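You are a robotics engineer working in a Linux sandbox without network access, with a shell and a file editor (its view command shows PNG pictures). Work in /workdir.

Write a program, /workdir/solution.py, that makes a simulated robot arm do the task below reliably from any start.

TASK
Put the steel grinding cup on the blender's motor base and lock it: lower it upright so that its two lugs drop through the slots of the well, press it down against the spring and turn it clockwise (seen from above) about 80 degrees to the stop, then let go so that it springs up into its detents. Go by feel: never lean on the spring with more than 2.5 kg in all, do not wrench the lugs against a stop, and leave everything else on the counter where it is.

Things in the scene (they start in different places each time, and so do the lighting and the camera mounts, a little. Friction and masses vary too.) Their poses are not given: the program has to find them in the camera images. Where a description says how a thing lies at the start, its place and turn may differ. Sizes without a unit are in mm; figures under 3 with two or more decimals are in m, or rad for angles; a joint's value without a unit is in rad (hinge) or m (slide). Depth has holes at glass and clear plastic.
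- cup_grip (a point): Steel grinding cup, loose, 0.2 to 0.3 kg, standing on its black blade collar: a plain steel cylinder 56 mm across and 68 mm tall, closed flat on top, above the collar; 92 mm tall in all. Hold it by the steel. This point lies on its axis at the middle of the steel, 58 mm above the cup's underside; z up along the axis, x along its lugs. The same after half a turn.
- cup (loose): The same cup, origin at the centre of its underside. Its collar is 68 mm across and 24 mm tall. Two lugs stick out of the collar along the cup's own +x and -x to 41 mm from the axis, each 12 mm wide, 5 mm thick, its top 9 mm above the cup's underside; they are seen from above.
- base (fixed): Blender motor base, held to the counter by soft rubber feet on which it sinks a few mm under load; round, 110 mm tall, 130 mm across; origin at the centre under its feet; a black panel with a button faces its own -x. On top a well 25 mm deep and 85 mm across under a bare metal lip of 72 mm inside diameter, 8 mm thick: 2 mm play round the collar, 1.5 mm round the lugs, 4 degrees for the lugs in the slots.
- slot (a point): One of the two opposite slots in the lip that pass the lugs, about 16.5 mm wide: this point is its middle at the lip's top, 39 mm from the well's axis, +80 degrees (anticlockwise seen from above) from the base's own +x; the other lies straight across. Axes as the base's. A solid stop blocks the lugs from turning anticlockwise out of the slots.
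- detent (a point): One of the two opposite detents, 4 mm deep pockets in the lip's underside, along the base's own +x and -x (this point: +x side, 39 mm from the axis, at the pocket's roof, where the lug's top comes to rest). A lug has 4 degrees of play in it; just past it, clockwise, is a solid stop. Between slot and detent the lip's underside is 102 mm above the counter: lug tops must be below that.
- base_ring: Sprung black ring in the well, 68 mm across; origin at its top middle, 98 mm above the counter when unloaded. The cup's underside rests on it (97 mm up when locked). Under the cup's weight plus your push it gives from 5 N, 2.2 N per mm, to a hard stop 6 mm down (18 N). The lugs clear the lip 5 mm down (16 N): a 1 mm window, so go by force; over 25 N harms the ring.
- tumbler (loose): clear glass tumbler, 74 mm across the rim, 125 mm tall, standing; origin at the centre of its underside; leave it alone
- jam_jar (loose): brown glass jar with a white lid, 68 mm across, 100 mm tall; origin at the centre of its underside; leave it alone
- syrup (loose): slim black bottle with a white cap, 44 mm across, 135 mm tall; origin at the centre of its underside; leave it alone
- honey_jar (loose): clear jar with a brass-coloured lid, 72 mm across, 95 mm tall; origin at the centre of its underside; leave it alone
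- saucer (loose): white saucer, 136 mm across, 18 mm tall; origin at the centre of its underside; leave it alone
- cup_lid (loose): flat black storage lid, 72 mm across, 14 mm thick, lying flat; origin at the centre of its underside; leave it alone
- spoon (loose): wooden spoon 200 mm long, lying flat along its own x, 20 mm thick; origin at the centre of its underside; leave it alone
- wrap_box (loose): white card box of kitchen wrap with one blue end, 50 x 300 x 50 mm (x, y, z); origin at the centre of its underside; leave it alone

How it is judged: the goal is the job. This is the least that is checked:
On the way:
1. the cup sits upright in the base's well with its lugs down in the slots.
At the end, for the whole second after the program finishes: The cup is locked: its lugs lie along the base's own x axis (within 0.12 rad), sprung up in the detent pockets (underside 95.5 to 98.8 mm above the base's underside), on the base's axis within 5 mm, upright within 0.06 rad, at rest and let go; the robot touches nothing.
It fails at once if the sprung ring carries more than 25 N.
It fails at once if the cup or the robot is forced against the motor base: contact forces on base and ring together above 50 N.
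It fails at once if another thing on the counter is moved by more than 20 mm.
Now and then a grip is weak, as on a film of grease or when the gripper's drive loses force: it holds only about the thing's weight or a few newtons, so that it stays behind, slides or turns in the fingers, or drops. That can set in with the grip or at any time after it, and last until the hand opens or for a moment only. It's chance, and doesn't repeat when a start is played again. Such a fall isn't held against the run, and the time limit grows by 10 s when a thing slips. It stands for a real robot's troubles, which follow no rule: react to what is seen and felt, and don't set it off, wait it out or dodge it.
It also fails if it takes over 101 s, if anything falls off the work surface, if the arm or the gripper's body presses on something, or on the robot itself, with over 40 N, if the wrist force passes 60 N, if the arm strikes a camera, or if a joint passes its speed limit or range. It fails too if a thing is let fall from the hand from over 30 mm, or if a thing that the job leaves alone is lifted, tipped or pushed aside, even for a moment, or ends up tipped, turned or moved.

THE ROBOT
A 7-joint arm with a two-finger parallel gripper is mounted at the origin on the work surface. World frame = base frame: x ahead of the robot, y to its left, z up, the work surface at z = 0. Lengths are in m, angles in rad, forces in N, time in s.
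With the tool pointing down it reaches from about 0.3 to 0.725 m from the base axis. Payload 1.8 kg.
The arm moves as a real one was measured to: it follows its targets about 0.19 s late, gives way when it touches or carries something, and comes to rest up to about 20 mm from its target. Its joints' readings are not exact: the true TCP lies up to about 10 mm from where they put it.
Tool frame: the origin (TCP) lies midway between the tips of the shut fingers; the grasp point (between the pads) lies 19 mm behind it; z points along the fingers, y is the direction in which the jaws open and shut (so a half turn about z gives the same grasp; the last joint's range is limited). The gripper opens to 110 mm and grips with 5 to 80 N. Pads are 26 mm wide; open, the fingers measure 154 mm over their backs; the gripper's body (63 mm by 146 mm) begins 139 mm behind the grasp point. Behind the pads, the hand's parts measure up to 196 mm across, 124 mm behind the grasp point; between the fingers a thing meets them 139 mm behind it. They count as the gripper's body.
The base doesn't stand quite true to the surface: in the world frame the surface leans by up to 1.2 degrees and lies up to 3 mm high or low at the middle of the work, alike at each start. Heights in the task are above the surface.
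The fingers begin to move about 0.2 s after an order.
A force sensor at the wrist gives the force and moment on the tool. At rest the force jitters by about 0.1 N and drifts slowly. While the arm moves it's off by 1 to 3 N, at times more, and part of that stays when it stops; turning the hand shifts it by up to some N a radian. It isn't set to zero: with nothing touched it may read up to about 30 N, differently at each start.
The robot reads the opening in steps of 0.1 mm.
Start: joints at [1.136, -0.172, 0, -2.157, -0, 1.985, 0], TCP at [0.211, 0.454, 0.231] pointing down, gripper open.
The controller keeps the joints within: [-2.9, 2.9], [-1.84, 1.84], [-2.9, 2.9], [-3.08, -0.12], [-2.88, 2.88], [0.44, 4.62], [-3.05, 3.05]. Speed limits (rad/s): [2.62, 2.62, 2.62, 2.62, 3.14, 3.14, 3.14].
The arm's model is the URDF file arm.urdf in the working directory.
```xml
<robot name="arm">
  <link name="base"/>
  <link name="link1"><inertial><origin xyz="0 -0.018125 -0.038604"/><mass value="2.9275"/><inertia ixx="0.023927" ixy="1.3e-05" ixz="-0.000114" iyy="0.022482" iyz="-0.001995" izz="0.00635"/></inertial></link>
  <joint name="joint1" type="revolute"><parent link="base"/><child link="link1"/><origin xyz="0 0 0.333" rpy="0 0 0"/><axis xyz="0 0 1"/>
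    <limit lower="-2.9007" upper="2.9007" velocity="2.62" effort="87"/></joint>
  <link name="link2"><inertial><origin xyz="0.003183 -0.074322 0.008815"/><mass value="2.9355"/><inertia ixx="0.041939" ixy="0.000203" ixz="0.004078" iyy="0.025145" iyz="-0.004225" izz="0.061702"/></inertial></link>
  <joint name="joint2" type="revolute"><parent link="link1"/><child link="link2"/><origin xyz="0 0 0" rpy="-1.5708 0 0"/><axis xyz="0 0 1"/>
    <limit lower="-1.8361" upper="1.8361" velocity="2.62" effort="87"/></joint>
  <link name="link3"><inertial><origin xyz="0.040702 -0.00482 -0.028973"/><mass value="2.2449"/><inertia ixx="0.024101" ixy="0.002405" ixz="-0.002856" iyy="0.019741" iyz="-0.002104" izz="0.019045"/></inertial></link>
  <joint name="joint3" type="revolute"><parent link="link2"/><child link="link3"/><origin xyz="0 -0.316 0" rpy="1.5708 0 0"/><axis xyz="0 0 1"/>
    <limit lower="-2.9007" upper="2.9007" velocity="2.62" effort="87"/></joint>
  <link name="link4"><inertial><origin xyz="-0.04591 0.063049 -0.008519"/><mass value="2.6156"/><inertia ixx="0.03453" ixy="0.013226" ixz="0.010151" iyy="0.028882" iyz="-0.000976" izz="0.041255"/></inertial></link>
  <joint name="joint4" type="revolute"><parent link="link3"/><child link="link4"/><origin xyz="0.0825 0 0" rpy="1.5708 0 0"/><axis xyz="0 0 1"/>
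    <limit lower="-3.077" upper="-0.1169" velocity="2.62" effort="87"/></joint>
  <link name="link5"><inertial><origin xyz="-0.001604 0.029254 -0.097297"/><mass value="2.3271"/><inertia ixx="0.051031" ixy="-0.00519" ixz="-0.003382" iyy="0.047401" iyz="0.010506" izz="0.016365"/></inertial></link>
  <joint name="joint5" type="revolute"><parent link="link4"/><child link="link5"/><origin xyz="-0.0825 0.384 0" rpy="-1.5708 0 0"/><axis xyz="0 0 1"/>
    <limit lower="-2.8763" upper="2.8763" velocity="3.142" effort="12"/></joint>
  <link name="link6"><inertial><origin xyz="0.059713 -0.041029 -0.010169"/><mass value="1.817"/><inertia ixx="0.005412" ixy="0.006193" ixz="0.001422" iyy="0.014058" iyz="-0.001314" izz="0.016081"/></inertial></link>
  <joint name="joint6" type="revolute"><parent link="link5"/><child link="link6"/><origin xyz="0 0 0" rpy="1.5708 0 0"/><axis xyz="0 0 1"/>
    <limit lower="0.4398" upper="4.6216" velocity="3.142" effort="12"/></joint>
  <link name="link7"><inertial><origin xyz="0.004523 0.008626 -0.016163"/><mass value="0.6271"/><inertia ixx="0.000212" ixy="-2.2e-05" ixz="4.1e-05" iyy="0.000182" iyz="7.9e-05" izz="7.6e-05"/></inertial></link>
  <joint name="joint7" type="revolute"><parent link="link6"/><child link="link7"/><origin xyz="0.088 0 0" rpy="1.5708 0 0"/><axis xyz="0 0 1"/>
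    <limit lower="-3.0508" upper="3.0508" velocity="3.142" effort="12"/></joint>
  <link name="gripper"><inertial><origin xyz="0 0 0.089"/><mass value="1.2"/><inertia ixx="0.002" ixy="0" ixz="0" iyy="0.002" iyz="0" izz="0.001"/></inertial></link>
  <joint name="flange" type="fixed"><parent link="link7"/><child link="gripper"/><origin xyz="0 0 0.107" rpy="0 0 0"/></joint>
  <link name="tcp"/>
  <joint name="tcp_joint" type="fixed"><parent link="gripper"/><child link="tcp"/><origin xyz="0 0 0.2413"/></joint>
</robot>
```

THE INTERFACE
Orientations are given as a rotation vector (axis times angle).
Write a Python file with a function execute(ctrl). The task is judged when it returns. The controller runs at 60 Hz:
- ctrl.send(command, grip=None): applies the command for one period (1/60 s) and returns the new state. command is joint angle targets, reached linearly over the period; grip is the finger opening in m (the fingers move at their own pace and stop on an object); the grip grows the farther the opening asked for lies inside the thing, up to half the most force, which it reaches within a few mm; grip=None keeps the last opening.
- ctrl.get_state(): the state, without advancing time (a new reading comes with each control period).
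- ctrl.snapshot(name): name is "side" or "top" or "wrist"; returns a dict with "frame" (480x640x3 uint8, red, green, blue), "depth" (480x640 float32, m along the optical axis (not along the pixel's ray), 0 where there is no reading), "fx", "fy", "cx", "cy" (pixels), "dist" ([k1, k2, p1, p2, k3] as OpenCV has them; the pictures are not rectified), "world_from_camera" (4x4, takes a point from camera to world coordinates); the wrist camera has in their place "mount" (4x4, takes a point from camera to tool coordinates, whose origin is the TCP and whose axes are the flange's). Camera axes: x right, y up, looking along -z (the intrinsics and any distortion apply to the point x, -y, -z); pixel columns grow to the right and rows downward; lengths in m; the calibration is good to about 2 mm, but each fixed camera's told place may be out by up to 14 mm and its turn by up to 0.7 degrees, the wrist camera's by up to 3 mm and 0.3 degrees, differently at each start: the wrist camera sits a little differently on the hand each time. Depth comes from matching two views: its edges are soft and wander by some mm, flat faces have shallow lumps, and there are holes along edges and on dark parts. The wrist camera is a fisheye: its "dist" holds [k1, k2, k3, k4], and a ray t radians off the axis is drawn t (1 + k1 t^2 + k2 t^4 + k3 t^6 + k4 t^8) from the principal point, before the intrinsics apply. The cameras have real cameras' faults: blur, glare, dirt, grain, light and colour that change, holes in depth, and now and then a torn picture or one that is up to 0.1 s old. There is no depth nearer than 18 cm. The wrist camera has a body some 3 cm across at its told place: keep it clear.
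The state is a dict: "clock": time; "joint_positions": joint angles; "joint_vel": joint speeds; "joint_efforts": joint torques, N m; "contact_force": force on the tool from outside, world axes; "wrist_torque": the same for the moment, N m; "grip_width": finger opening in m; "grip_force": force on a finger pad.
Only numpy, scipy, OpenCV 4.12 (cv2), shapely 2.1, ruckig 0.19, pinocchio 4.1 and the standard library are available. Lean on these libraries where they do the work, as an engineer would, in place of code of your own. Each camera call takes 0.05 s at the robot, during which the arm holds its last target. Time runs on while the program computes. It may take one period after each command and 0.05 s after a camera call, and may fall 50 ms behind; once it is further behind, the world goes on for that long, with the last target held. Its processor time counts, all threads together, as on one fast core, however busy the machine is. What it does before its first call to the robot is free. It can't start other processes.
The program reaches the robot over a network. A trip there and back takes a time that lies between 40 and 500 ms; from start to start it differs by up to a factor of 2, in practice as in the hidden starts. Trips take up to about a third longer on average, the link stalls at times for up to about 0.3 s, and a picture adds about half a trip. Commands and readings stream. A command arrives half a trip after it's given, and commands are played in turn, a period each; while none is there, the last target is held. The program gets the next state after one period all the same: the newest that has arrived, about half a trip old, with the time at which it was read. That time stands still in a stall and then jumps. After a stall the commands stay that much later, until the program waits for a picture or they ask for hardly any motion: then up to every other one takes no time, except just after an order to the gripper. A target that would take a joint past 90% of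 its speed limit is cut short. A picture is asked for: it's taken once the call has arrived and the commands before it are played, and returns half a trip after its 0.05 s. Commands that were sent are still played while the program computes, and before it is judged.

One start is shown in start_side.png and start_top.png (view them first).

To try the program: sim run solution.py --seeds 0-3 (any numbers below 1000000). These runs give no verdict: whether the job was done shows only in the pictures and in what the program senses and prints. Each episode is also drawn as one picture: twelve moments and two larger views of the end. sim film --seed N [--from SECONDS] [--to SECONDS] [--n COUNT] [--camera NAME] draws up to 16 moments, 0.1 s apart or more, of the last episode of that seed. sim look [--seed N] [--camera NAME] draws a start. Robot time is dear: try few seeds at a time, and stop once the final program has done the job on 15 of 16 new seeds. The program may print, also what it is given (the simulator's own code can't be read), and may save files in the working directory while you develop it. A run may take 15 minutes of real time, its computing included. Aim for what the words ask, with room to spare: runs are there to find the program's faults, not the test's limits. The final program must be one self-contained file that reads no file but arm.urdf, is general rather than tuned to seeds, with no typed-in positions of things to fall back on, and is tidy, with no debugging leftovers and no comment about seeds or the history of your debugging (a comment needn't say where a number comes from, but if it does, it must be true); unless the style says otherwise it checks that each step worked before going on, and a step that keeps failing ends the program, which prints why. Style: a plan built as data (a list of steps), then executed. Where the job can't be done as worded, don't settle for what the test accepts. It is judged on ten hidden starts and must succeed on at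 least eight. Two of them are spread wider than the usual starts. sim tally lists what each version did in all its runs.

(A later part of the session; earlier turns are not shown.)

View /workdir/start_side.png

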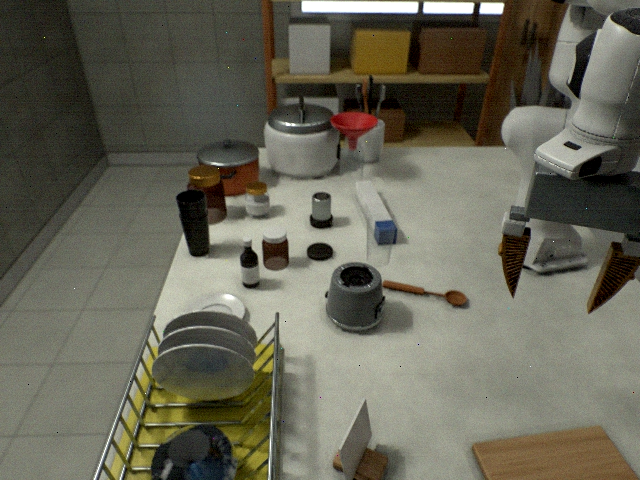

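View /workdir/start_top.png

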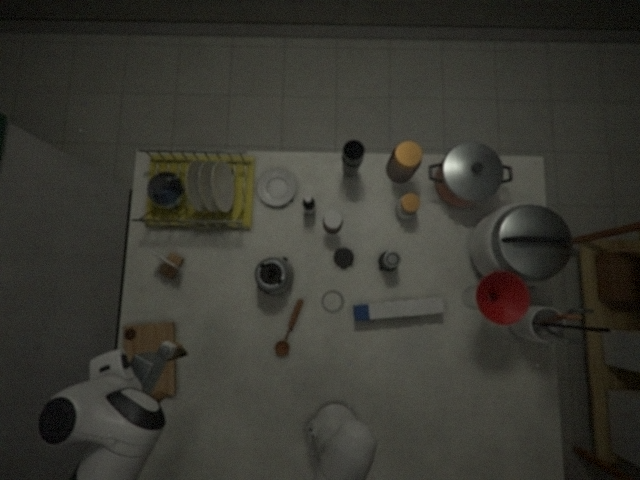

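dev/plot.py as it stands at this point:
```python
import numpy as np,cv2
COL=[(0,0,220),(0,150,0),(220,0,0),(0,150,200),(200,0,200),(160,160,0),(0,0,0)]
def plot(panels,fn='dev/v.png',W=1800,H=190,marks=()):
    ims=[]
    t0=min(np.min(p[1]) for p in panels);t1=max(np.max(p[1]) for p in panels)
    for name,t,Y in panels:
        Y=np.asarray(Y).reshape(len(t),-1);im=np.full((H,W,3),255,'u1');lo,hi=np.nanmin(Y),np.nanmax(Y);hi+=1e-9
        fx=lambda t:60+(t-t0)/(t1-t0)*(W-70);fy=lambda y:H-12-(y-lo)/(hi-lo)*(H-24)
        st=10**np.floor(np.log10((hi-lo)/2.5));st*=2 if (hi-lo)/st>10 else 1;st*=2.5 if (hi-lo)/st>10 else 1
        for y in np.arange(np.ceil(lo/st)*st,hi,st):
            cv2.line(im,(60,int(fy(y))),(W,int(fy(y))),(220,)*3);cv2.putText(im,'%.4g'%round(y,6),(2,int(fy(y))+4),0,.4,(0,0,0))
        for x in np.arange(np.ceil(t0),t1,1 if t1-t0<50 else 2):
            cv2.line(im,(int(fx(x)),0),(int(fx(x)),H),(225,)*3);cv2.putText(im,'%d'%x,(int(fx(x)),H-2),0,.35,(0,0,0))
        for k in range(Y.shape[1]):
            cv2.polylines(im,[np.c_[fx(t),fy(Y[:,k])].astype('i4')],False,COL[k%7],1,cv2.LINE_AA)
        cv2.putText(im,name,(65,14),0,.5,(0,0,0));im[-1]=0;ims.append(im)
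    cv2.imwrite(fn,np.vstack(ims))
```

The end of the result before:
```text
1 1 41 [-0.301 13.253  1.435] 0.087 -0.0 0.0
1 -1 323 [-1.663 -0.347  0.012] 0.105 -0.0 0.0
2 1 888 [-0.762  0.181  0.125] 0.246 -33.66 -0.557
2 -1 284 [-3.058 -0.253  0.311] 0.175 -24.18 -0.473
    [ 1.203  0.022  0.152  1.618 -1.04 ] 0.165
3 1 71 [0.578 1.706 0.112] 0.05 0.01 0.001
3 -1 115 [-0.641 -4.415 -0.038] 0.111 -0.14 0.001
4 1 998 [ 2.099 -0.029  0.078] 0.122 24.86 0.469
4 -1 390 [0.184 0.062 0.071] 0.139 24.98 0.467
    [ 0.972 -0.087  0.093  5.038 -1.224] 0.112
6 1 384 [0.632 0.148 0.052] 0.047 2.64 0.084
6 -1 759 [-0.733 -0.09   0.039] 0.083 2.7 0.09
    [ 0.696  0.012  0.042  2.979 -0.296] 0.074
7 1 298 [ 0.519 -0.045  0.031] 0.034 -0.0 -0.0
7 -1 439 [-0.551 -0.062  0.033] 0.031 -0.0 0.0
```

```bash
cd /workdir && for s in 3 4 5 6 7 8 9 10 11 12 13 14; do sim look --seed $s --camera top >/dev/null; done; python3 - <<'E'
import cv2,numpy as np
im=[cv2.normalize(cv2.resize(cv2.imread('pics/look_%d.png'%s)[110:400,110:560],None,fx=1.05,fy=1.05),None,0,255,cv2.NORM_MINMAX) for s in range(3,15)]
cv2.imwrite('dev/v.png',np.vstack([np.hstack(im[i:i+4]) for i in(0,4,8)]))
E
cat > dev/v4.py <<'E'
import numpy as np,pickle,cv2,glob,sys
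sys.path.insert(0,'dev')
exec(open('dev/v3.py').read().split('rows=[]')[0])
from scipy.optimize import minimize
log,sn=pickle.load(open('dev/p1_4390.pkl','rb'));w=[(s,st) for n,s,st in sn if n=='wrist']
a=np.linspace(0,2*np.pi,180)
for i,c,z,r0,rs in((4,[.5736,-.2534],.0957,.0175,np.arange(.012,.030,.0005)),(5,[.5757,-.2527],.0956,.0175,np.arange(.012,.030,.0005)),(0,[.4609,.108],.116,.033,np.arange(.032,.056,.0005))):
    s,st=w[i];T=fk(st['joint_positions'])@np.array(s['mount']);g=s['frame'].mean(2).astype('f4')
    def pol(c,rs): return cv2.remap(g,*proj(s,T,np.dstack([c[0]+np.outer(rs,np.cos(a)),c[1]+np.outer(rs,np.sin(a)),np.full((len(rs),180),z)])),cv2.INTER_LINEAR)
    best=max(((np.sum(np.diff(pol(np.add(c,[x,y]),rs).mean(1))**2),x,y) for x in np.arange(-.004,.004,.0002) for y in np.arange(-.004,.004,.0002)))
    print(best);print(' '.join('%.1f:%.0f'%(r*1e3,v) for r,v in zip(rs,np.median(pol(np.add(c,best[1:]),rs),1))))
E
python3 dev/v4.py
```

View /workdir/dev/v.png

```text
(np.float32(1369.9609), np.float64(0.0004000000000000019), np.float64(-0.00039999999999999845))
12.0:78 12.5:78 13.0:78 13.5:78 14.0:78 14.5:79 15.0:80 15.5:72 16.0:51 16.5:42 17.0:43 17.5:44 18.0:44 18.5:44 19.0:44 19.5:43 20.0:42 20.5:51 21.0:72 21.5:79 22.0:78 22.5:77 23.0:77 23.5:77 24.0:77 24.5:77 25.0:76 25.5:69 26.0:57 26.5:48 27.0:55 27.5:62 28.0:57 28.5:55 29.0:63 29.5:64
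(np.float32(1465.0205), np.float64(-0.001399999999999999), np.float64(0.00020000000000000226))
12.0:73 12.5:73 13.0:74 13.5:74 14.0:74 14.5:75 15.0:76 15.5:67 16.0:46 16.5:38 17.0:39 17.5:40 18.0:41 18.5:41 19.0:40 19.5:39 20.0:38 20.5:48 21.0:69 21.5:77 22.0:76 22.5:75 23.0:74 23.5:75 24.0:75 24.5:76 25.0:75 25.5:71 26.0:58 26.5:51 27.0:56 27.5:74 28.0:94 28.5:94 29.0:93 29.5:92
(np.float32(1163.7432), np.float64(0.0004000000000000019), np.float64(-0.001599999999999999))
32.0:20 32.5:19 33.0:19 33.5:19 34.0:19 34.5:20 35.0:21 35.5:23 36.0:31 36.5:54 37.0:71 37.5:71 38.0:68 38.5:68 39.0:69 39.5:69 40.0:70 40.5:70 41.0:69 41.5:69 42.0:69 42.5:69 43.0:71 43.5:71 44.0:69 44.5:57 45.0:52 45.5:53 46.0:55 46.5:55 47.0:56 47.5:56 48.0:56 48.5:56 49.0:57 49.5:57 50.0:58 50.5:57 51.0:57 51.5:56 52.0:56 52.5:62 53.0:69 53.5:73 54.0:82 54.5:87 55.0:88 55.5:92
```

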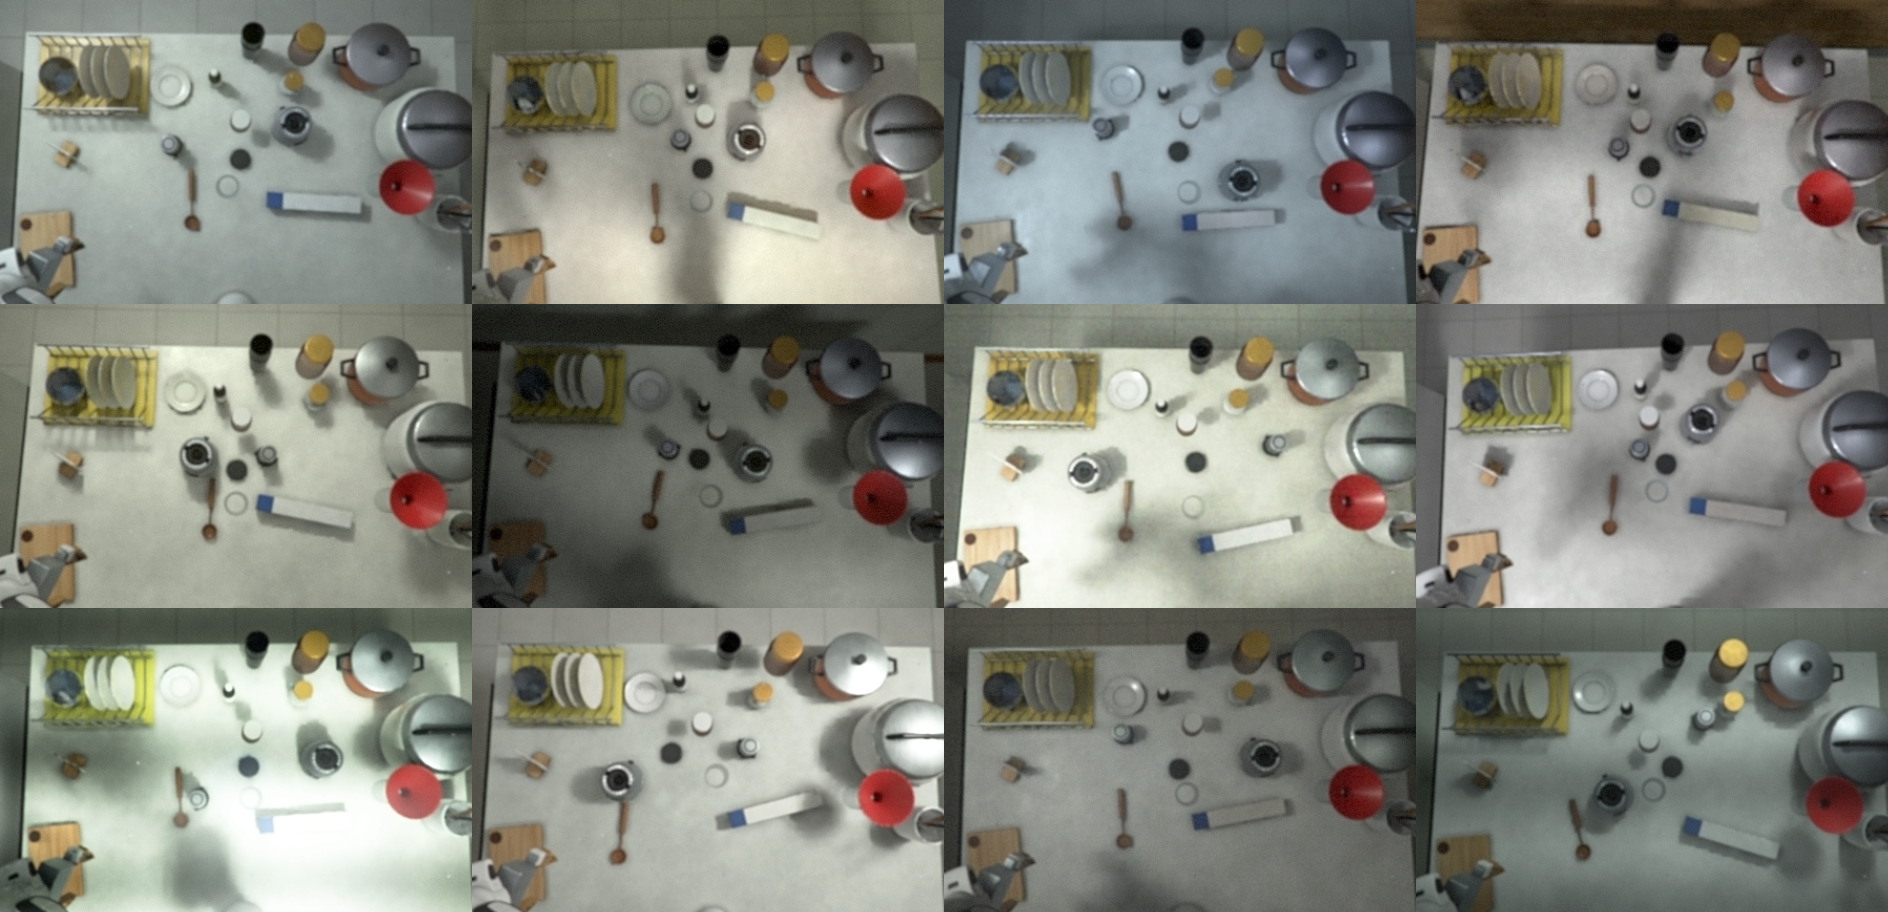

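```bash
cd /workdir && cat > solution.py <<'E'
"""Put the grinding cup on the blender's motor base and lock it.

The job is the list PLAN at the end of this file; execute() runs it.

Frames: every pose has z up. The hand frame is the tool frame turned half a
turn about its x axis, so the wrist camera is on its +x side and the jaws open
along y. The cup and the well are measured by the same camera from the same
arm pose, so that the errors of joints and camera mount cancel.
"""
from collections import Counter, deque, namedtuple

import cv2
import numpy as np
import pinocchio as pin
import ruckig
from scipy.ndimage import gaussian_filter1d
from scipy.optimize import least_squares

DT = 1 / 60
DEG = np.pi / 180

# The cup, from its underside.
CUP_HEIGHT, STEEL_RADIUS = 0.092, 0.028
COLLAR_HEIGHT, COLLAR_RADIUS = 0.024, 0.034
LUG_REACH, LUG_WIDTH, LUG_BOTTOM, LUG_TOP = 0.041, 0.012, 0.004, 0.009
MARK_RADII = 0.0157, 0.0207     # the dark ring on its top, as the camera shows it

# The well, from the top of its lip.
BASE_HEIGHT, LIP_RADIUS, SLOT_WIDTH = 0.110, 0.036, 0.0165
SEAT_DEPTH, RING_TRAVEL = 0.012, 0.006
LOCK_ANGLE = 80 * DEG

GRASP_HEIGHT = 0.049            # fingertips above the cup's underside
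OPENING, SQUEEZE = 0.078, 0.040
TRAVEL_HEIGHT = 0.205           # fingertips above the counter: a held cup clears the bottles
PRESS_FORCE = 19.5              # on the ring, with the cup's weight; 16 N is needed, 24.5 N allowed
STOP_TORQUE = 0.25              # rise in twisting moment that means a stop


class StepFailed(Exception):
    """A step's check failed; `resume` names the step to go on from, if not the usual one."""

    def __init__(self, reason, resume=None):
        super().__init__(reason)
        self.resume = resume


# ---------------------------------------------------------------- geometry

def frame(x=0., y=0., z=0., yaw=0., tilt_x=0., tilt_y=0.):
    T = np.eye(4)
    T[:3, :3] = pin.exp3(np.array([tilt_x, tilt_y, 0.])) @ pin.exp3(np.array([0., 0., yaw]))
    T[:3, 3] = x, y, z
    return T


def coordinates(T):
    """The inverse of frame()."""
    up = T[:3, 2]
    tilt = np.array([-up[1], up[0], 0.]) / np.sinc(lean(T) / np.pi)
    flat = pin.exp3(-tilt) @ T[:3, :3]
    return np.array([*T[:3, 3], np.arctan2(flat[1, 0], flat[0, 0]), *tilt[:2]])


def lean(T):
    return np.arccos(np.clip(T[2, 2], -1, 1))


def yaw_of(T):
    return coordinates(T)[3]


def between(A, B):
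    """B as seen from A."""
    return np.linalg.solve(A, B)


def apply(T, points):
    return points @ T[:3, :3].T + T[:3, 3]


def wrap(angle, period=2 * np.pi):
    return (angle + period / 2) % period - period / 2


def polar(angle, radial, sideways=0., z=0.):
    """Points `radial` out along the direction `angle` and `sideways` to the left of it."""
    c, s = np.cos(angle), np.sin(angle)
    return np.stack(np.broadcast_arrays(radial * c - sideways * s, radial * s + sideways * c, z), -1)


# ---------------------------------------------------------------- vision

class View:
    """One picture and the place it was taken from."""

    def __init__(self, shot, camera):
        self.camera = np.asarray(camera, float)
        self.colour, self.depth = shot["frame"], shot["depth"]
        self.grey = self.colour.mean(2, dtype=np.float32)
        self.K = np.array([[shot["fx"], 0, shot["cx"]], [0, shot["fy"], shot["cy"]], [0, 0, 1]])
        self.dist = np.array(shot["dist"], float)
        self.lens = cv2.fisheye if "mount" in shot else cv2

    def cloud(self, step=1):
        """World rays (of unit depth), points and depth validity of every step-th pixel."""
        depth = self.depth[::step, ::step]
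        pixels = np.dstack(np.meshgrid(np.arange(0., 640, step), np.arange(0., 480, step)))
        flat = self.lens.undistortPoints(pixels.reshape(-1, 1, 2), self.K, self.dist).reshape(pixels.shape)
        rays = np.dstack([flat[..., 0], -flat[..., 1], -np.ones(depth.shape)]) @ self.camera[:3, :3].T
        return rays, self.camera[:3, 3] + rays * depth[..., None], depth > 0

    def project(self, points):
        seen = apply(np.linalg.inv(self.camera), points) * [1, -1, -1]
        flat = (seen[..., :2] / seen[..., 2:]).reshape(-1, 1, 2)
        return cv2.fisheye.distortPoints(flat, self.K, self.dist).reshape(*points.shape[:-1], 2)

    def sample(self, points):
        """Brightness at a two-dimensional array of world points (wrist camera)."""
        pixels = self.project(points).astype(np.float32)
        return cv2.remap(self.grey, pixels, None, cv2.INTER_CUBIC, borderMode=cv2.BORDER_REPLICATE)

    def sees(self, points, discs):
        """Which points are not hidden behind any of the level discs (x, y, z, radius)."""
        eye, points = self.camera[:3, 3], points[..., None, :]
        along = (discs[:, 2] - eye[2]) / (points[..., 2] - eye[2])
        crossing = eye[:2] + along[..., None] * (points[..., :2] - eye[:2])
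        return ~((along < 1) & (np.linalg.norm(crossing - discs[:, :2], axis=-1) < discs[:, 3])).any(-1)


def cup_discs(cup):
    """The cup's body as a stack of discs."""
    layers = [(z, COLLAR_RADIUS + 0.0015) for z in np.linspace(0, COLLAR_HEIGHT, 3)]
    layers += [(z, STEEL_RADIUS + 0.001) for z in np.linspace(COLLAR_HEIGHT, CUP_HEIGHT, 6)]
    return np.array([[*apply(cup, np.array([0, 0, z])), r] for z, r in layers])


def holding_discs(hand, cup):
    """A held cup with its lugs, and the fingers, as discs."""
    lugs = [[*apply(cup, np.array([s * 0.036, 0, LUG_BOTTOM])), 0.009] for s in (-1, 1)]
    fingers = [[*apply(hand, np.array([0, s * 0.036, z])), 0.018] for s in (-1, 1) for z in (0, .02, .04, .06)]
    return np.vstack([cup_discs(cup), lugs, fingers])


def fit_counter(points):
    """A frame that lies in the counter's plane, from points most of which are on it."""
    points = points[(np.abs(points[:, 2]) < 0.05) & (np.linalg.norm(points[:, :2], axis=1) < 0.85)]
    if len(points) < 500:
        raise StepFailed("the counter is not in the depth picture")
    A = np.c_[points[:, :2], np.ones(len(points))]
    plane = np.array([0, 0, np.median(points[:, 2])])
    for band in (0.02, 0.01, 0.006, 0.004, 0.003):
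        near = np.abs(A @ plane - points[:, 2]) < band
        plane = np.linalg.lstsq(A[near], points[near, 2], rcond=None)[0]
    return frame(z=plane[2], tilt_x=plane[1], tilt_y=-plane[0])


def on_counter(counter, position, height=0.):
    """The frame square to the counter at this height under or over a position."""
    x, y, _ = apply(np.linalg.inv(counter), np.asarray(position))
    return counter @ frame(x, y, height)


Blob = namedtuple("Blob", "centre height size tint brightness")


def survey_counter(view):
    """The counter, the things standing on it within reach, and obstacle points (x, y, z)."""
    rays, points, valid = view.cloud()
    counter = fit_counter(points[valid][::7])
    height = apply(np.linalg.inv(counter), points)[..., 2]
    white = np.median(view.colour[valid & (np.abs(height) < 0.004)][::7], axis=0)
    count, labels, stats, _ = cv2.connectedComponentsWithStats(
        (valid & (height > 0.072) & (height < 0.16)).astype(np.uint8))
    blobs = []
    for i in range(1, count):
        if not 50 < stats[i, cv2.CC_STAT_AREA] < 3000:
            continue
        mask = labels == i
        top = np.percentile(height[mask], 80)
        mask &= height > top - 0.015
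        centre, size, _ = cv2.minAreaRect(points[mask][:, :2].astype(np.float32))
        colour = np.median(view.colour[mask], axis=0) / white
        if 0.25 < np.hypot(*centre) < 0.79 and centre[0] > 0:
            blobs.append(Blob(np.array([*centre, np.median(points[mask][:, 2])]), top, np.array(size),
                              np.ptp(colour) / colour.max(), colour.mean()))
    # Glass leaves holes in the depth: anything along those rays may be an obstacle.
    _, labels, stats, _ = cv2.connectedComponentsWithStats((~valid).astype(np.uint8))
    glass = rays[~valid & (stats[labels, cv2.CC_STAT_AREA] > 40)]
    eye = view.camera[:3, 3]
    obstacles = [eye + glass * ((z - eye[2]) / glass[:, 2:]) for z in (0.06, 0.125)]
    return counter, blobs, np.vstack(obstacles + [points[valid & (height > 0.035) & (height < 0.35)]])


def unlike_cup(blob):
    return (abs(blob.height - CUP_HEIGHT) / 0.006 + np.abs(blob.size - 0.049).sum() / 0.012
            + blob.tint / 0.12 + max(blob.brightness - 0.9, 0) / 0.15)


def unlike_base(blob):
    return abs(blob.height - 0.106) / 0.006 + np.abs(blob.size - 0.104).sum() / 0.012 + blob.tint / 0.12


def find_rings(view, around, bands, span=0.045, pitch=0.001):
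    """Where in the plane of `around` the pattern of rings (inner, outer, brightness) matches best."""
    n = int(bands[-1][1] / pitch)
    radius = np.hypot(*np.mgrid[-n:n + 1, -n:n + 1]) * pitch
    template, mask = np.zeros((2, *radius.shape), np.float32)
    for inner, outer, brightness in bands:
        band = (radius >= inner) & (radius <= outer)
        template[band], mask[band] = brightness, 1
    m = int(span / pitch)
    y, x = np.mgrid[-n - m:n + m + 1, -n - m:n + m + 1] * pitch
    picture = view.sample(apply(around, np.dstack([x, y, 0 * x])))
    picture += np.indices(picture.shape).sum(0) % 2     # keeps burnt-out areas from matching by chance
    score = cv2.matchTemplate(picture, template, cv2.TM_CCOEFF_NORMED, mask=mask)
    _, best, _, (i, j) = cv2.minMaxLoc(np.nan_to_num(score, posinf=0, neginf=0))
    return around @ frame((i - m) * pitch, (j - m) * pitch), best


def find_dark_pair(view, pose, radii, z, half_width, discs=None):
    """The direction of two opposite dark patches (lugs, slots) with brighter flanks, and their contrast."""
    angles = np.arange(360)[:, None] * DEG

    def brightness(*sideways):
        r, s = (g.ravel() for g in np.meshgrid(radii, sideways))
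        points = apply(pose, polar(angles, r, s, z))
        seen = np.ones(points.shape[:2], bool) if discs is None else view.sees(points, discs)
        return (view.sample(points) * seen).sum(1) / np.maximum(seen.sum(1), 1), seen.mean(1) > 0.25

    middle, seen = brightness(*np.linspace(-1, 1, 5) * (half_width - 0.0015))
    left, seen_left = brightness(half_width + 0.0015, half_width + 0.003)
    right, seen_right = brightness(-half_width - 0.0015, -half_width - 0.003)
    seen = (seen & seen_left & seen_right).reshape(2, 180)
    flank = np.minimum(left, right)
    contrast = ((flank - middle) / (flank + 5)).reshape(2, 180)
    score = (contrast * seen).sum(0) / np.sqrt(2 * np.maximum(seen.sum(0), 1))
    return score.argmax() * DEG, score.max()


# An edge is an array of rows (point, direction from its dark to its bright side).

def circle_edge(radius, z, sign, angles=np.arange(0, 360, 6) * DEG):
    return np.hstack([polar(angles, radius, 0, z), polar(angles, sign)])


def side_edges(radii, half_width, z):
    return np.vstack([np.hstack([polar(a, radii, s * half_width, z), polar(a, 0 * radii, s)])
                      for a in (0, np.pi) for s in (-1, 1)])


LIP_EDGE = circle_edge(LIP_RADIUS, 0, 1, np.r_[18:163:3, 198:343:3] * DEG)
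SLOT_EDGE = side_edges(np.linspace(0.037, 0.0415, 7), SLOT_WIDTH / 2 + 0.0003, 0)
MARK_EDGE = np.vstack([circle_edge(MARK_RADII[0], CUP_HEIGHT, -1), circle_edge(MARK_RADII[1], CUP_HEIGHT, 1)])
LUG_EDGE = side_edges(np.linspace(0.0362, 0.040, 8), LUG_WIDTH / 2, (LUG_BOTTOM + LUG_TOP) / 2)
COLLAR_EDGE = circle_edge(STEEL_RADIUS, COLLAR_HEIGHT, -1, np.arange(0, 360, 3) * DEG)


def fit_edges(view, pose, edges, spread, reaches=(0.003, 0.0015, 0.001)):
    """Move a pose, by about `spread` in each coordinate, until the model's edges lie on the picture's.

    Returns the pose and, for each edge, the share of its points that found their place.
    """
    model, spread = np.vstack(edges), np.asarray(spread, float)
    change = np.zeros(6)
    for reach in reaches:
        T = pose @ frame(*change * spread)
        offsets = np.arange(-reach, reach + 1e-6, 0.0001)
        lines = apply(T, model[:, None, :3] + offsets[:, None] * model[:, None, 3:])
        slope = gaussian_filter1d(view.sample(lines), 3, axis=1, order=1, mode="nearest")
        peak, rows = slope.argmax(1), np.arange(len(model))
        clear = (slope.max(1) > 0.4) & (peak > 1) & (peak < len(offsets) - 2)
        target = view.project(lines[rows, peak])
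        across = view.project(lines[:, -1]) - view.project(lines[:, 0])
        across /= np.linalg.norm(across, axis=1, keepdims=True)

        def miss(x):
            return ((view.project(apply(pose @ frame(*x * spread), model[:, :3])) - target) * across).sum(1)

        change = least_squares(lambda x: np.r_[miss(x) * clear, 0.5 * x], change,
                               loss="cauchy", f_scale=0.7, max_nfev=12).x
    found = np.split(clear & (np.abs(miss(change)) < 1.2), np.cumsum([len(e) for e in edges])[:-1])
    return pose @ frame(*change * spread), [f.mean() if len(f) else 0. for f in found]


def unhidden(view, pose, edge, discs):
    return edge[view.sees(apply(pose, edge[:, :3]), discs)]


def find_well(view, around):
    """The well's pose, origin at the lip's top and x along the slots, near `around`."""
    well, match = find_rings(view, around, [(0.026, 0.0345, 0), (0.037, 0.043, 1)])
    if match < 0.55:
        raise StepFailed("no well is seen there")
    angle, contrast = find_dark_pair(view, well, np.linspace(0.038, 0.042, 5), 0, SLOT_WIDTH / 2)
    well, (lip, slots) = fit_edges(view, well @ frame(yaw=angle), [LIP_EDGE, SLOT_EDGE],
                                   [0.003, 0.003, 0.0002, 0.05, 0, 0])
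    if contrast < 0.15 or lip < 0.6 or slots < 0.5:
        raise StepFailed("the well's lip and slots are not clearly seen")
    return well


def find_cup_top(view, around, span=0.045):
    """The pose of an upright cup near `around` from the mark on its top, or None. Its turn is left as given."""
    inner, outer = MARK_RADII
    top, match = find_rings(view, around @ frame(z=CUP_HEIGHT), [
        (0.009, inner - 0.001, 1), (inner + 0.001, outer - 0.001, 0), (outer + 0.001, 0.0245, 1)], span)
    if match < 0.45:
        return None
    cup, (mark,) = fit_edges(view, top @ frame(z=-CUP_HEIGHT), [MARK_EDGE], [0.003, 0.003, 0.01, 0, 0, 0])
    return cup if mark > 0.55 else None


def find_lugs(view, cup):
    """The cup's pose turned to its lugs."""
    discs = cup_discs(cup)
    angle, contrast = find_dark_pair(view, cup, np.linspace(0.0365, 0.040, 5), LUG_TOP, LUG_WIDTH / 2, discs)
    if contrast < 0.12:
        raise StepFailed("the cup's lugs are not seen")
    cup = cup @ frame(yaw=wrap(angle, np.pi))
    cup, _ = fit_edges(view, cup, [MARK_EDGE, unhidden(view, cup, LUG_EDGE, discs)],
                       [0.001, 0.001, 0, 0.05, 0, 0], reaches=(0.002, 0.0012))
    return cup


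def hand_clearance(obstacles, hand):
    """Level distance from the open fingers and the hand's body to the nearest obstacle point."""
    x, y, z = np.abs(apply(np.linalg.inv(hand), obstacles).T)
    z = obstacles[:, 2] - hand[2, 3]
    boxes = [(-0.015, 0.013, OPENING / 2 + 0.022), (0.075, 0.02, 0.075), (0.125, 0.045, 0.1)]
    return min(np.hypot(np.maximum(x - half_x, 0), np.maximum(y - half_y, 0))[z > above].min(initial=1.)
               for above, half_x, half_y in boxes)


# ---------------------------------------------------------------- the arm

class Arm:
    """Makes the soft, sticky arm follow hand poses, and push.

    Its drives act as springs and dampers between targets and joints. The targets are set off
    by as much as it takes for those springs to supply friction, damping, loads and the push.
    The drives' figures agree with the joint torques recorded in free motion.
    """
    JOINT_SPRING, HAND_SPRING = np.array([40, 30, 50, 25, 35, 25, 10.]), np.repeat([400., 15.], 3)
    JOINT_DAMPER, HAND_DAMPER = np.array([4, 6, 5, 5, 3, 2, 1.]), np.repeat([37., 2.], 3)
    FRICTION = np.array([1.1, 1.1, 0.85, 0.92, 0.7, 0.63, 0.52])
    UNCARRIED_WEIGHT = 2.7
    DELAY = 13                  # periods from a command to the reading that shows it
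    FLIP = np.diag([1., -1, -1, 1])
    LIMITS = np.array([[-2.9, -1.84, -2.9, -3.08, -2.88, 0.44, -3.05], [2.9, 1.84, 2.9, -0.12, 2.88, 4.62, 3.05]])

    def __init__(self, ctrl):
        self.model = pin.buildModelFromUrdf("arm.urdf")
        self.data = self.model.createData()
        self.tcp, self.flange = self.model.getFrameId("tcp"), self.model.getFrameId("gripper")
        self.ctrl = ctrl
        self.state = ctrl.get_state()
        self.fresh = True
        self.wanted = deque([np.array(self.state["joint_positions"])] * self.DELAY, self.DELAY)
        self.goal = coordinates(self.hand())
        self.trim = np.zeros(7)         # torques learnt from the remaining error
        self.urge = np.zeros(7)         # share of each joint's friction that is being overcome
        self.payload = self.push = 0.
        self.wrenches = deque(maxlen=60)

    @property
    def clock(self):
        return self.state["clock"]

    def forward(self, q):
        pin.framesForwardKinematics(self.model, self.data, np.asarray(q))
        return self.data.oMf[self.tcp].homogeneous @ self.FLIP

    def hand(self):
        return self.forward(self.state["joint_positions"])

    def jacobian(self, q, link):
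        return pin.computeFrameJacobian(self.model, self.data, q, link, pin.LOCAL_WORLD_ALIGNED)

    def joint_change(self, q, twist):
        """The joint motion, with the third joint still, that gives the hand this motion."""
        return np.insert(np.linalg.solve(np.delete(self.jacobian(q, self.tcp), 2, 1), twist), 2, 0.)

    def inverse(self, T, q):
        for _ in range(2):
            now = self.forward(q)
            q = q + self.joint_change(q, np.r_[T[:3, 3] - now[:3, 3], pin.log3(T[:3, :3] @ now[:3, :3].T)])
        return q

    def wrench(self, periods=4):
        return np.mean(list(self.wrenches)[-periods:], axis=0)

    def tick(self, grip=None, mode="free"):
        """Command the pose self.goal for one period.

        mode "free" corrects all errors, "down" all but the height's, "contact" none.
        """
        q = self.inverse(frame(*self.goal), self.wanted[-1])
        speed = (q - self.wanted[-1]) / DT
        acceleration = (speed - (self.wanted[-1] - self.wanted[-2]) / DT) / DT
        error = self.wanted[0] - self.state["joint_positions"]
        self.wanted.append(q)
        J, lifting = self.jacobian(q, self.flange), self.jacobian(q, self.tcp)[2]
        spring = np.diag(self.JOINT_SPRING) + J.T * self.HAND_SPRING @ J
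        damper = np.diag(self.JOINT_DAMPER) + J.T * self.HAND_DAMPER @ J
        if mode == "contact" or not self.fresh:
            error = np.zeros(7)
        elif mode == "down":
            error -= self.joint_change(q, np.eye(6)[2]) * (lifting @ error)
        if np.abs(speed).max() < 0.15:
            felt = np.sign(error) * np.clip(np.abs(error) - 0.0003, 0, 0.004)
            self.trim = np.clip(self.trim + 1.6 * DT * np.diag(spring) * felt, -1.5, 1.5)
        self.urge += 0.35 * (np.clip(speed / 0.002 + error / 0.0007, -1, 1) - self.urge)
        torque = (self.trim + self.FRICTION * self.urge + damper @ speed
                  + pin.crba(self.model, self.data, q) @ np.clip(acceleration, -4, 4)
                  + lifting * (self.UNCARRIED_WEIGHT + self.payload - self.push))
        target = np.clip(q + np.linalg.solve(spring, torque), self.LIMITS[0] + 0.03, self.LIMITS[1] - 0.03)
        before, self.state = self.clock, self.ctrl.send(target, grip)
        self.fresh = self.clock > before
        self.wrenches.append(np.r_[self.state["contact_force"], self.state["wrist_torque"]])

    def wait(self, seconds, grip=None, mode="free"):
        for _ in range(round(seconds / DT)):
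            self.tick(grip, mode)

    def aim(self, T):
        """T's coordinates, with the yaw counted so that the last joint stays within a half turn of zero."""
        goal = coordinates(T)
        bearing = np.arctan2(goal[1], goal[0])
        goal[3] = bearing + wrap(goal[3] - bearing)
        return goal

    def path(self, goal, speed, turn_speed):
        """Set self.goal to one pose after another on a straight, smooth way to `goal`."""
        request, motion = ruckig.InputParameter(6), ruckig.Trajectory(6)
        request.current_position, request.target_position = self.goal.tolist(), goal.tolist()
        request.max_velocity = [speed] * 3 + [turn_speed] + [0.5] * 2
        request.max_acceleration = [0.6] * 3 + [2.5] + [1.5] * 2
        request.max_jerk = [3.] * 3 + [12.] * 3
        request.synchronization = ruckig.Synchronization.Phase
        ruckig.Ruckig(6).calculate(request, motion)
        for t in np.arange(DT, motion.duration + DT, DT):
            self.goal = np.array(motion.at_time(min(t, motion.duration))[0])
            yield

    def move(self, T, speed=0.3, grip=None, mode="free"):
        for _ in self.path(self.aim(T), speed, 1.3):
            self.tick(grip, mode)

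    def settle(self, tolerance=0.0006, patience=2.5):
        """Wait until the hand stands still within the tolerance (and 7 mrad per mm of it) of its goal."""
        calm = 0
        for n in range(round(patience / DT) + self.DELAY):
            self.tick()
            off = coordinates(between(frame(*self.goal), self.hand()))
            near = max(np.linalg.norm(off[:2]), abs(off[2]) / 2, np.abs(off[3:]).max() / 7) < tolerance
            still = np.abs(self.state["joint_vel"]).max() < 0.008
            calm = calm + self.fresh if near and still and n >= self.DELAY else 0
            if calm >= 6:
                return

    def look(self, camera="wrist"):
        shot = self.ctrl.snapshot(camera)
        self.state = self.ctrl.get_state()
        if camera == "wrist":
            return View(shot, self.hand() @ self.FLIP @ np.asarray(shot["mount"]))
        return View(shot, shot["world_from_camera"])
E
cat > dev/offline.py <<'E'
import numpy as np,pinocchio as pin,sys
from collections import deque
sys.path[:0]=['.','dev']
from solution import *
from plot import plot
class Fake:
    def __init__(s,d,fr,w,b):
        s.M=pin.buildModelFromUrdf('arm.urdf');s.D=s.M.createData();s.q=np.array([1.136,-.172,0,-2.157,0,1.985,0]);s.v=np.zeros(7);s.t=0
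        s.cmd=deque([s.q.copy()]*d);s.f=fr;s.w=w;s.b=b;s.log=[]
    def get_state(s): return dict(clock=s.t,joint_positions=s.q+1e-5*np.random.randn(7),joint_vel=s.v+1.2e-3*np.random.randn(7),contact_force=np.zeros(3),wrist_torque=np.zeros(3))
    def send(s,c,g=None):
        s.cmd.append(c);c=s.cmd.popleft();h=DT/4
        for i in range(4):
            J=pin.computeFrameJacobian(s.M,s.D,s.q,s.M.getFrameId('gripper'),pin.LOCAL_WORLD_ALIGNED)
            K=np.diag(Arm.JOINT_SPRING)+J.T*Arm.HAND_SPRING@J;Dm=np.diag(Arm.JOINT_DAMPER)+J.T*Arm.HAND_DAMPER@J
            A=pin.crba(s.M,s.D,s.q)+np.diag([.1,.15,.1,.1,.05,.04,.03]);r=A@s.v+h*(K@(c-s.q)-J[2]*s.w+s.b);A=A+h*Dm;v=s.v.copy()
            for it in range(12):
                for j in range(7):
                    x=r[j]-A[j]@v+A[j,j]*v[j];v[j]=np.sign(x)*max(abs(x)-h*s.f[j],0)/A[j,j]
            s.v=v;s.q=s.q+h*v
        s.t+=DT;s.log.append((s.t,s.q.copy(),s.arm.goal.copy()));return s.get_state()
np.set_printoptions(precision=2,suppress=True);P=[]
for d,fs,w in((12,1.04,2.7),(18,1.2,3.5),(9,.88,2.)):
    c=Fake(d,Arm.FRICTION*fs,w,np.array([.15,-.2,0,.1,.05,-.05,0]));a=c.arm=Arm(c)
    for T,sp in((frame(.45,.12,.2,.3),.3),(frame(.6,-.2,.2,1.,.01,.01),.3),(frame(.61,-.21,.13,1.,.01,.01),.2),(frame(.612,-.208,.05,1.,.01,.01),.1),(frame(.61,-.21,.2,1.,.01,.01),.2),(frame(.45,.12,.2,1.3),.3),(frame(.452,.119,.17,1.32),.06),(frame(.452,.119,.14,1.32),.012)):
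        a.move(T,sp);t=c.t;a.settle();print(round(t,1),round(c.t-t,2),coordinates(between(T,a.hand()))*1e3)
    t=np.array([l[0] for l in c.log]);E=np.array([coordinates(between(frame(*c.log[max(i-d,0)][2]),a.forward(l[1]))) for i,l in enumerate(c.log)])*1e3
    P+=[('xyz',t,E[:,:3].clip(-6,6)),('rot',t,E[:,3:].clip(-20,20))]
plot(P)
E
python3 dev/offline.py
```

View /workdir/dev/v.png

```text
1.8 0.75 [-0.35  0.44  0.18  0.51 -0.02 -0.79]
4.3 2.72 [-0.07  1.12  0.37 -0.01  0.24  0.2 ]
8.0 2.72 [-0.37  0.96  0.46  0.26  0.05  0.44]
11.9 2.72 [-0.41  1.21  0.58 -0.45  0.9  -0.33]
15.9 2.72 [ 0.14  1.16  0.39 -0.09 -0.38 -0.37]
20.4 2.72 [-0.48  0.48  0.03 -0.39  0.39 -0.21]
23.9 0.32 [ 0.18  0.27 -0.49 -1.39  0.3  -0.25]
26.8 0.32 [ 0.24  0.15 -0.02 -0.32  0.05 -0.37]
1.8 0.85 [-0.26 -0.24 -0.12 -0.35  0.07  1.81]
4.4 2.72 [ 0.19 -0.85 -0.82 -0.59  0.45  0.38]
8.1 2.72 [-0.31 -1.39 -1.51 -0.19  1.85  0.95]
12.0 1.47 [-0.07  0.32 -0.99  2.58  0.   -0.2 ]
14.7 2.72 [-0.37  2.05  0.73 -0.79 -0.05 -0.4 ]
19.2 2.72 [ 1.08 -1.38 -0.15 -0.78  0.12 -0.05]
22.7 2.72 [-0.81  0.82 -0.4  -0.12 -0.24 -0.24]
28.1 2.72 [-0.41  0.37  0.12  0.17 -0.71 -0.48]
1.8 2.72 [ 0.38 -0.11  0.56  1.56 -0.09 -2.32]
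6.3 2.72 [-0.05  0.28  0.46 -0.3   0.09 -0.71]
10.0 2.72 [ 0.03  0.72  0.64  0.68  1.18 -0.97]
13.8 2.72 [-0.12  0.62  0.71  0.29  1.12  0.09]
17.8 2.72 [ 0.07  0.13  0.34  0.51  0.11 -0.84]
22.4 2.72 [-0.39  0.53 -0.21  1.3   1.25 -0.91]
25.8 2.72 [-0.09  0.73  0.29 -1.7   0.96  0.81]
31.2 1.0 [-0.14 -0.28  0.08 -1.32 -1.12  1.46]
```

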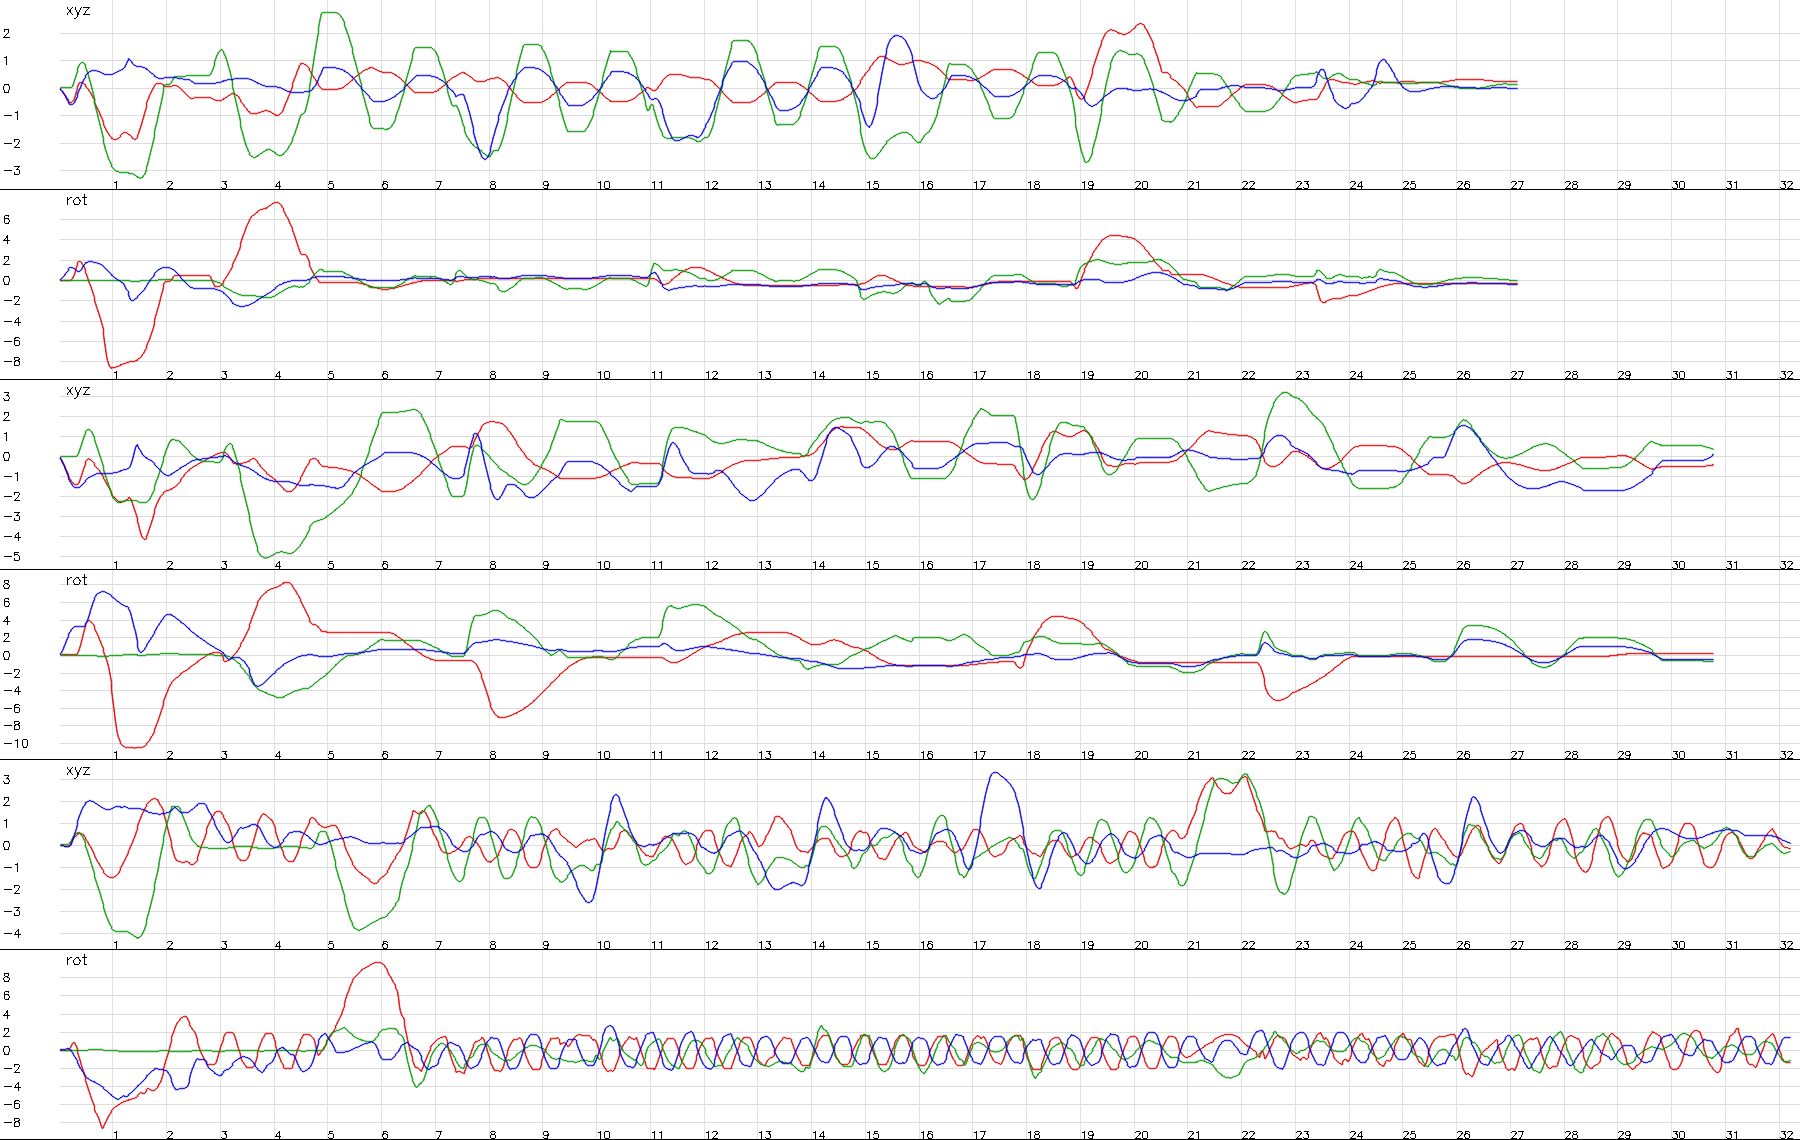

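```bash
cd /workdir && python3 - <<'E'
s=open('solution.py').read()
a=s.index("        if np.abs(speed).max() < 0.15:");b=s.index("        torque = (self.trim")
s=s[:a]+'''        error = np.sign(error) * np.clip(np.abs(error) - PP[0], 0, 0.004)
        if np.abs(speed).max() < 0.15:
            self.trim = np.clip(self.trim + PP[1] * DT * np.diag(spring) * error, -1.5, 1.5)
        self.trim[self.trim * error < 0] *= PP[2]
        moving = np.clip(speed / 0.002, -1, 1)
        self.urge += 0.35 * (moving + (1 - np.abs(moving)) * PP[3] * np.clip(error / 0.0003, -1, 1) - self.urge)
'''+s[b:]
s=s.replace("DT = 1 / 60","PP=[0.0003,1.6,0.9,0.8]\nDT = 1 / 60")
open('solution.py','w').write(s)
s=open('dev/offline.py').read()
open('dev/off2.py','w').write(s[:s.index("np.set_print")]+'''
import solution,itertools
from multiprocessing import Pool
def run(pp):
  solution.PP[:]=pp;out=[]
  for d,fs,w in((13,1.04,2.7),(18,1.15,3.3),(10,.92,2.2)):
    c=Fake(d,Arm.FRICTION*fs,w,np.array([.15,-.1,0,.1,.05,-.05,0]));a=c.arm=Arm(c);ts=[];es=[]
    for T,sp in((frame(.45,.12,.2,.3),.3),(frame(.6,-.2,.2,1.,.01,.01),.3),(frame(.61,-.21,.13,1.,.01,.01),.2),(frame(.612,-.208,.05,1.,.01,.01),.1),(frame(.61,-.21,.2,1.,.01,.01),.2),(frame(.45,.12,.2,1.3),.3),(frame(.452,.119,.17,1.32),.06)):
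        a.move(T,sp);t=c.t;a.settle();ts.append(c.t-t);es.append(np.linalg.norm(between(T,a.hand())[:2,3]))
    n=len(c.log);a.move(T@frame(z=-.03),.012);e=max(np.linalg.norm(between(T,a.forward(l[1]))[:2,3]) for l in c.log[n:])
    out+=[np.mean(ts),max(es)*1e3,e*1e3]
  return pp,np.round(out,2).tolist()
for r in Pool(4).map(run,list(itertools.product([.0003,.0005],[1.6,2.5],[1,.95,.85],[.7,.85]))):print(*r)
''')
E
OMP_NUM_THREADS=1 python3 dev/off2.py
```

```text
(0.0003, 1.6, 1, 0.7) [2.23, 1.58, 3.01, 2.56, 2.21, 3.66, 2.23, 1.01, 1.44]
(0.0003, 1.6, 1, 0.85) [1.75, 2.02, 0.78, 2.48, 1.09, 1.93, 2.16, 1.16, 0.65]
(0.0003, 1.6, 0.95, 0.7) [1.05, 0.8, 1.01, 2.4, 2.96, 1.53, 1.39, 0.73, 0.52]
(0.0003, 1.6, 0.95, 0.85) [1.44, 1.57, 1.03, 2.07, 2.69, 1.46, 1.46, 1.12, 0.75]
(0.0003, 1.6, 0.85, 0.7) [1.41, 1.51, 0.92, 2.19, 3.01, 2.6, 1.68, 0.64, 1.38]
(0.0003, 1.6, 0.85, 0.85) [0.96, 1.02, 0.85, 2.29, 1.54, 1.68, 1.39, 1.26, 0.6]
(0.0003, 2.5, 1, 0.7) [2.03, 2.76, 2.63, 2.63, 4.64, 2.23, 2.58, 2.67, 1.44]
(0.0003, 2.5, 1, 0.85) [1.84, 3.1, 2.39, 2.41, 3.66, 3.57, 2.72, 1.38, 2.23]
(0.0003, 2.5, 0.95, 0.7) [2.11, 3.29, 2.41, 2.54, 3.16, 2.94, 1.76, 1.0, 1.5]
(0.0003, 2.5, 0.95, 0.85) [1.42, 1.48, 1.75, 2.4, 2.77, 2.57, 2.04, 1.59, 1.22]
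(0.0003, 2.5, 0.85, 0.7) [1.18, 2.18, 2.03, 2.05, 2.78, 2.05, 1.64, 2.44, 1.52]
(0.0003, 2.5, 0.85, 0.85) [1.38, 2.79, 1.3, 2.41, 4.08, 3.01, 2.16, 1.03, 1.16]
(0.0005, 1.6, 1, 0.7) [2.0, 1.93, 2.86, 2.58, 2.14, 3.21, 2.03, 1.45, 1.22]
(0.0005, 1.6, 1, 0.85) [2.07, 1.88, 1.31, 2.49, 1.11, 2.19, 2.06, 1.2, 1.0]
(0.0005, 1.6, 0.95, 0.7) [1.62, 0.85, 1.26, 2.45, 1.84, 1.75, 1.36, 0.59, 0.68]
(0.0005, 1.6, 0.95, 0.85) [1.57, 1.64, 1.12, 2.07, 2.44, 3.07, 1.3, 0.78, 0.61]
(0.0005, 1.6, 0.85, 0.7) [1.67, 1.35, 1.79, 2.26, 2.79, 1.96, 1.2, 0.58, 0.54]
(0.0005, 1.6, 0.85, 0.85) [0.85, 0.98, 0.76, 2.02, 1.9, 1.78, 1.24, 1.11, 0.59]
(0.0005, 2.5, 1, 0.7) [2.03, 2.63, 2.8, 2.4, 4.32, 2.14, 2.58, 2.71, 1.44]
(0.0005, 2.5, 1, 0.85) [1.8, 2.8, 2.32, 2.4, 3.48, 3.27, 2.72, 1.74, 2.08]
(0.0005, 2.5, 0.95, 0.7) [1.89, 2.81, 1.99, 2.42, 3.28, 2.42, 1.67, 0.4, 0.59]
(0.0005, 2.5, 0.95, 0.85) [1.8, 2.04, 2.21, 2.21, 3.21, 3.61, 2.34, 1.79, 1.83]
(0.0005, 2.5, 0.85, 0.7) [1.09, 2.12, 1.9, 2.52, 2.87, 3.29, 1.87, 2.47, 1.71]
(0.0005, 2.5, 0.85, 0.85) [1.42, 1.55, 1.86, 2.41, 4.23, 3.61, 1.94, 1.07, 0.72]
```

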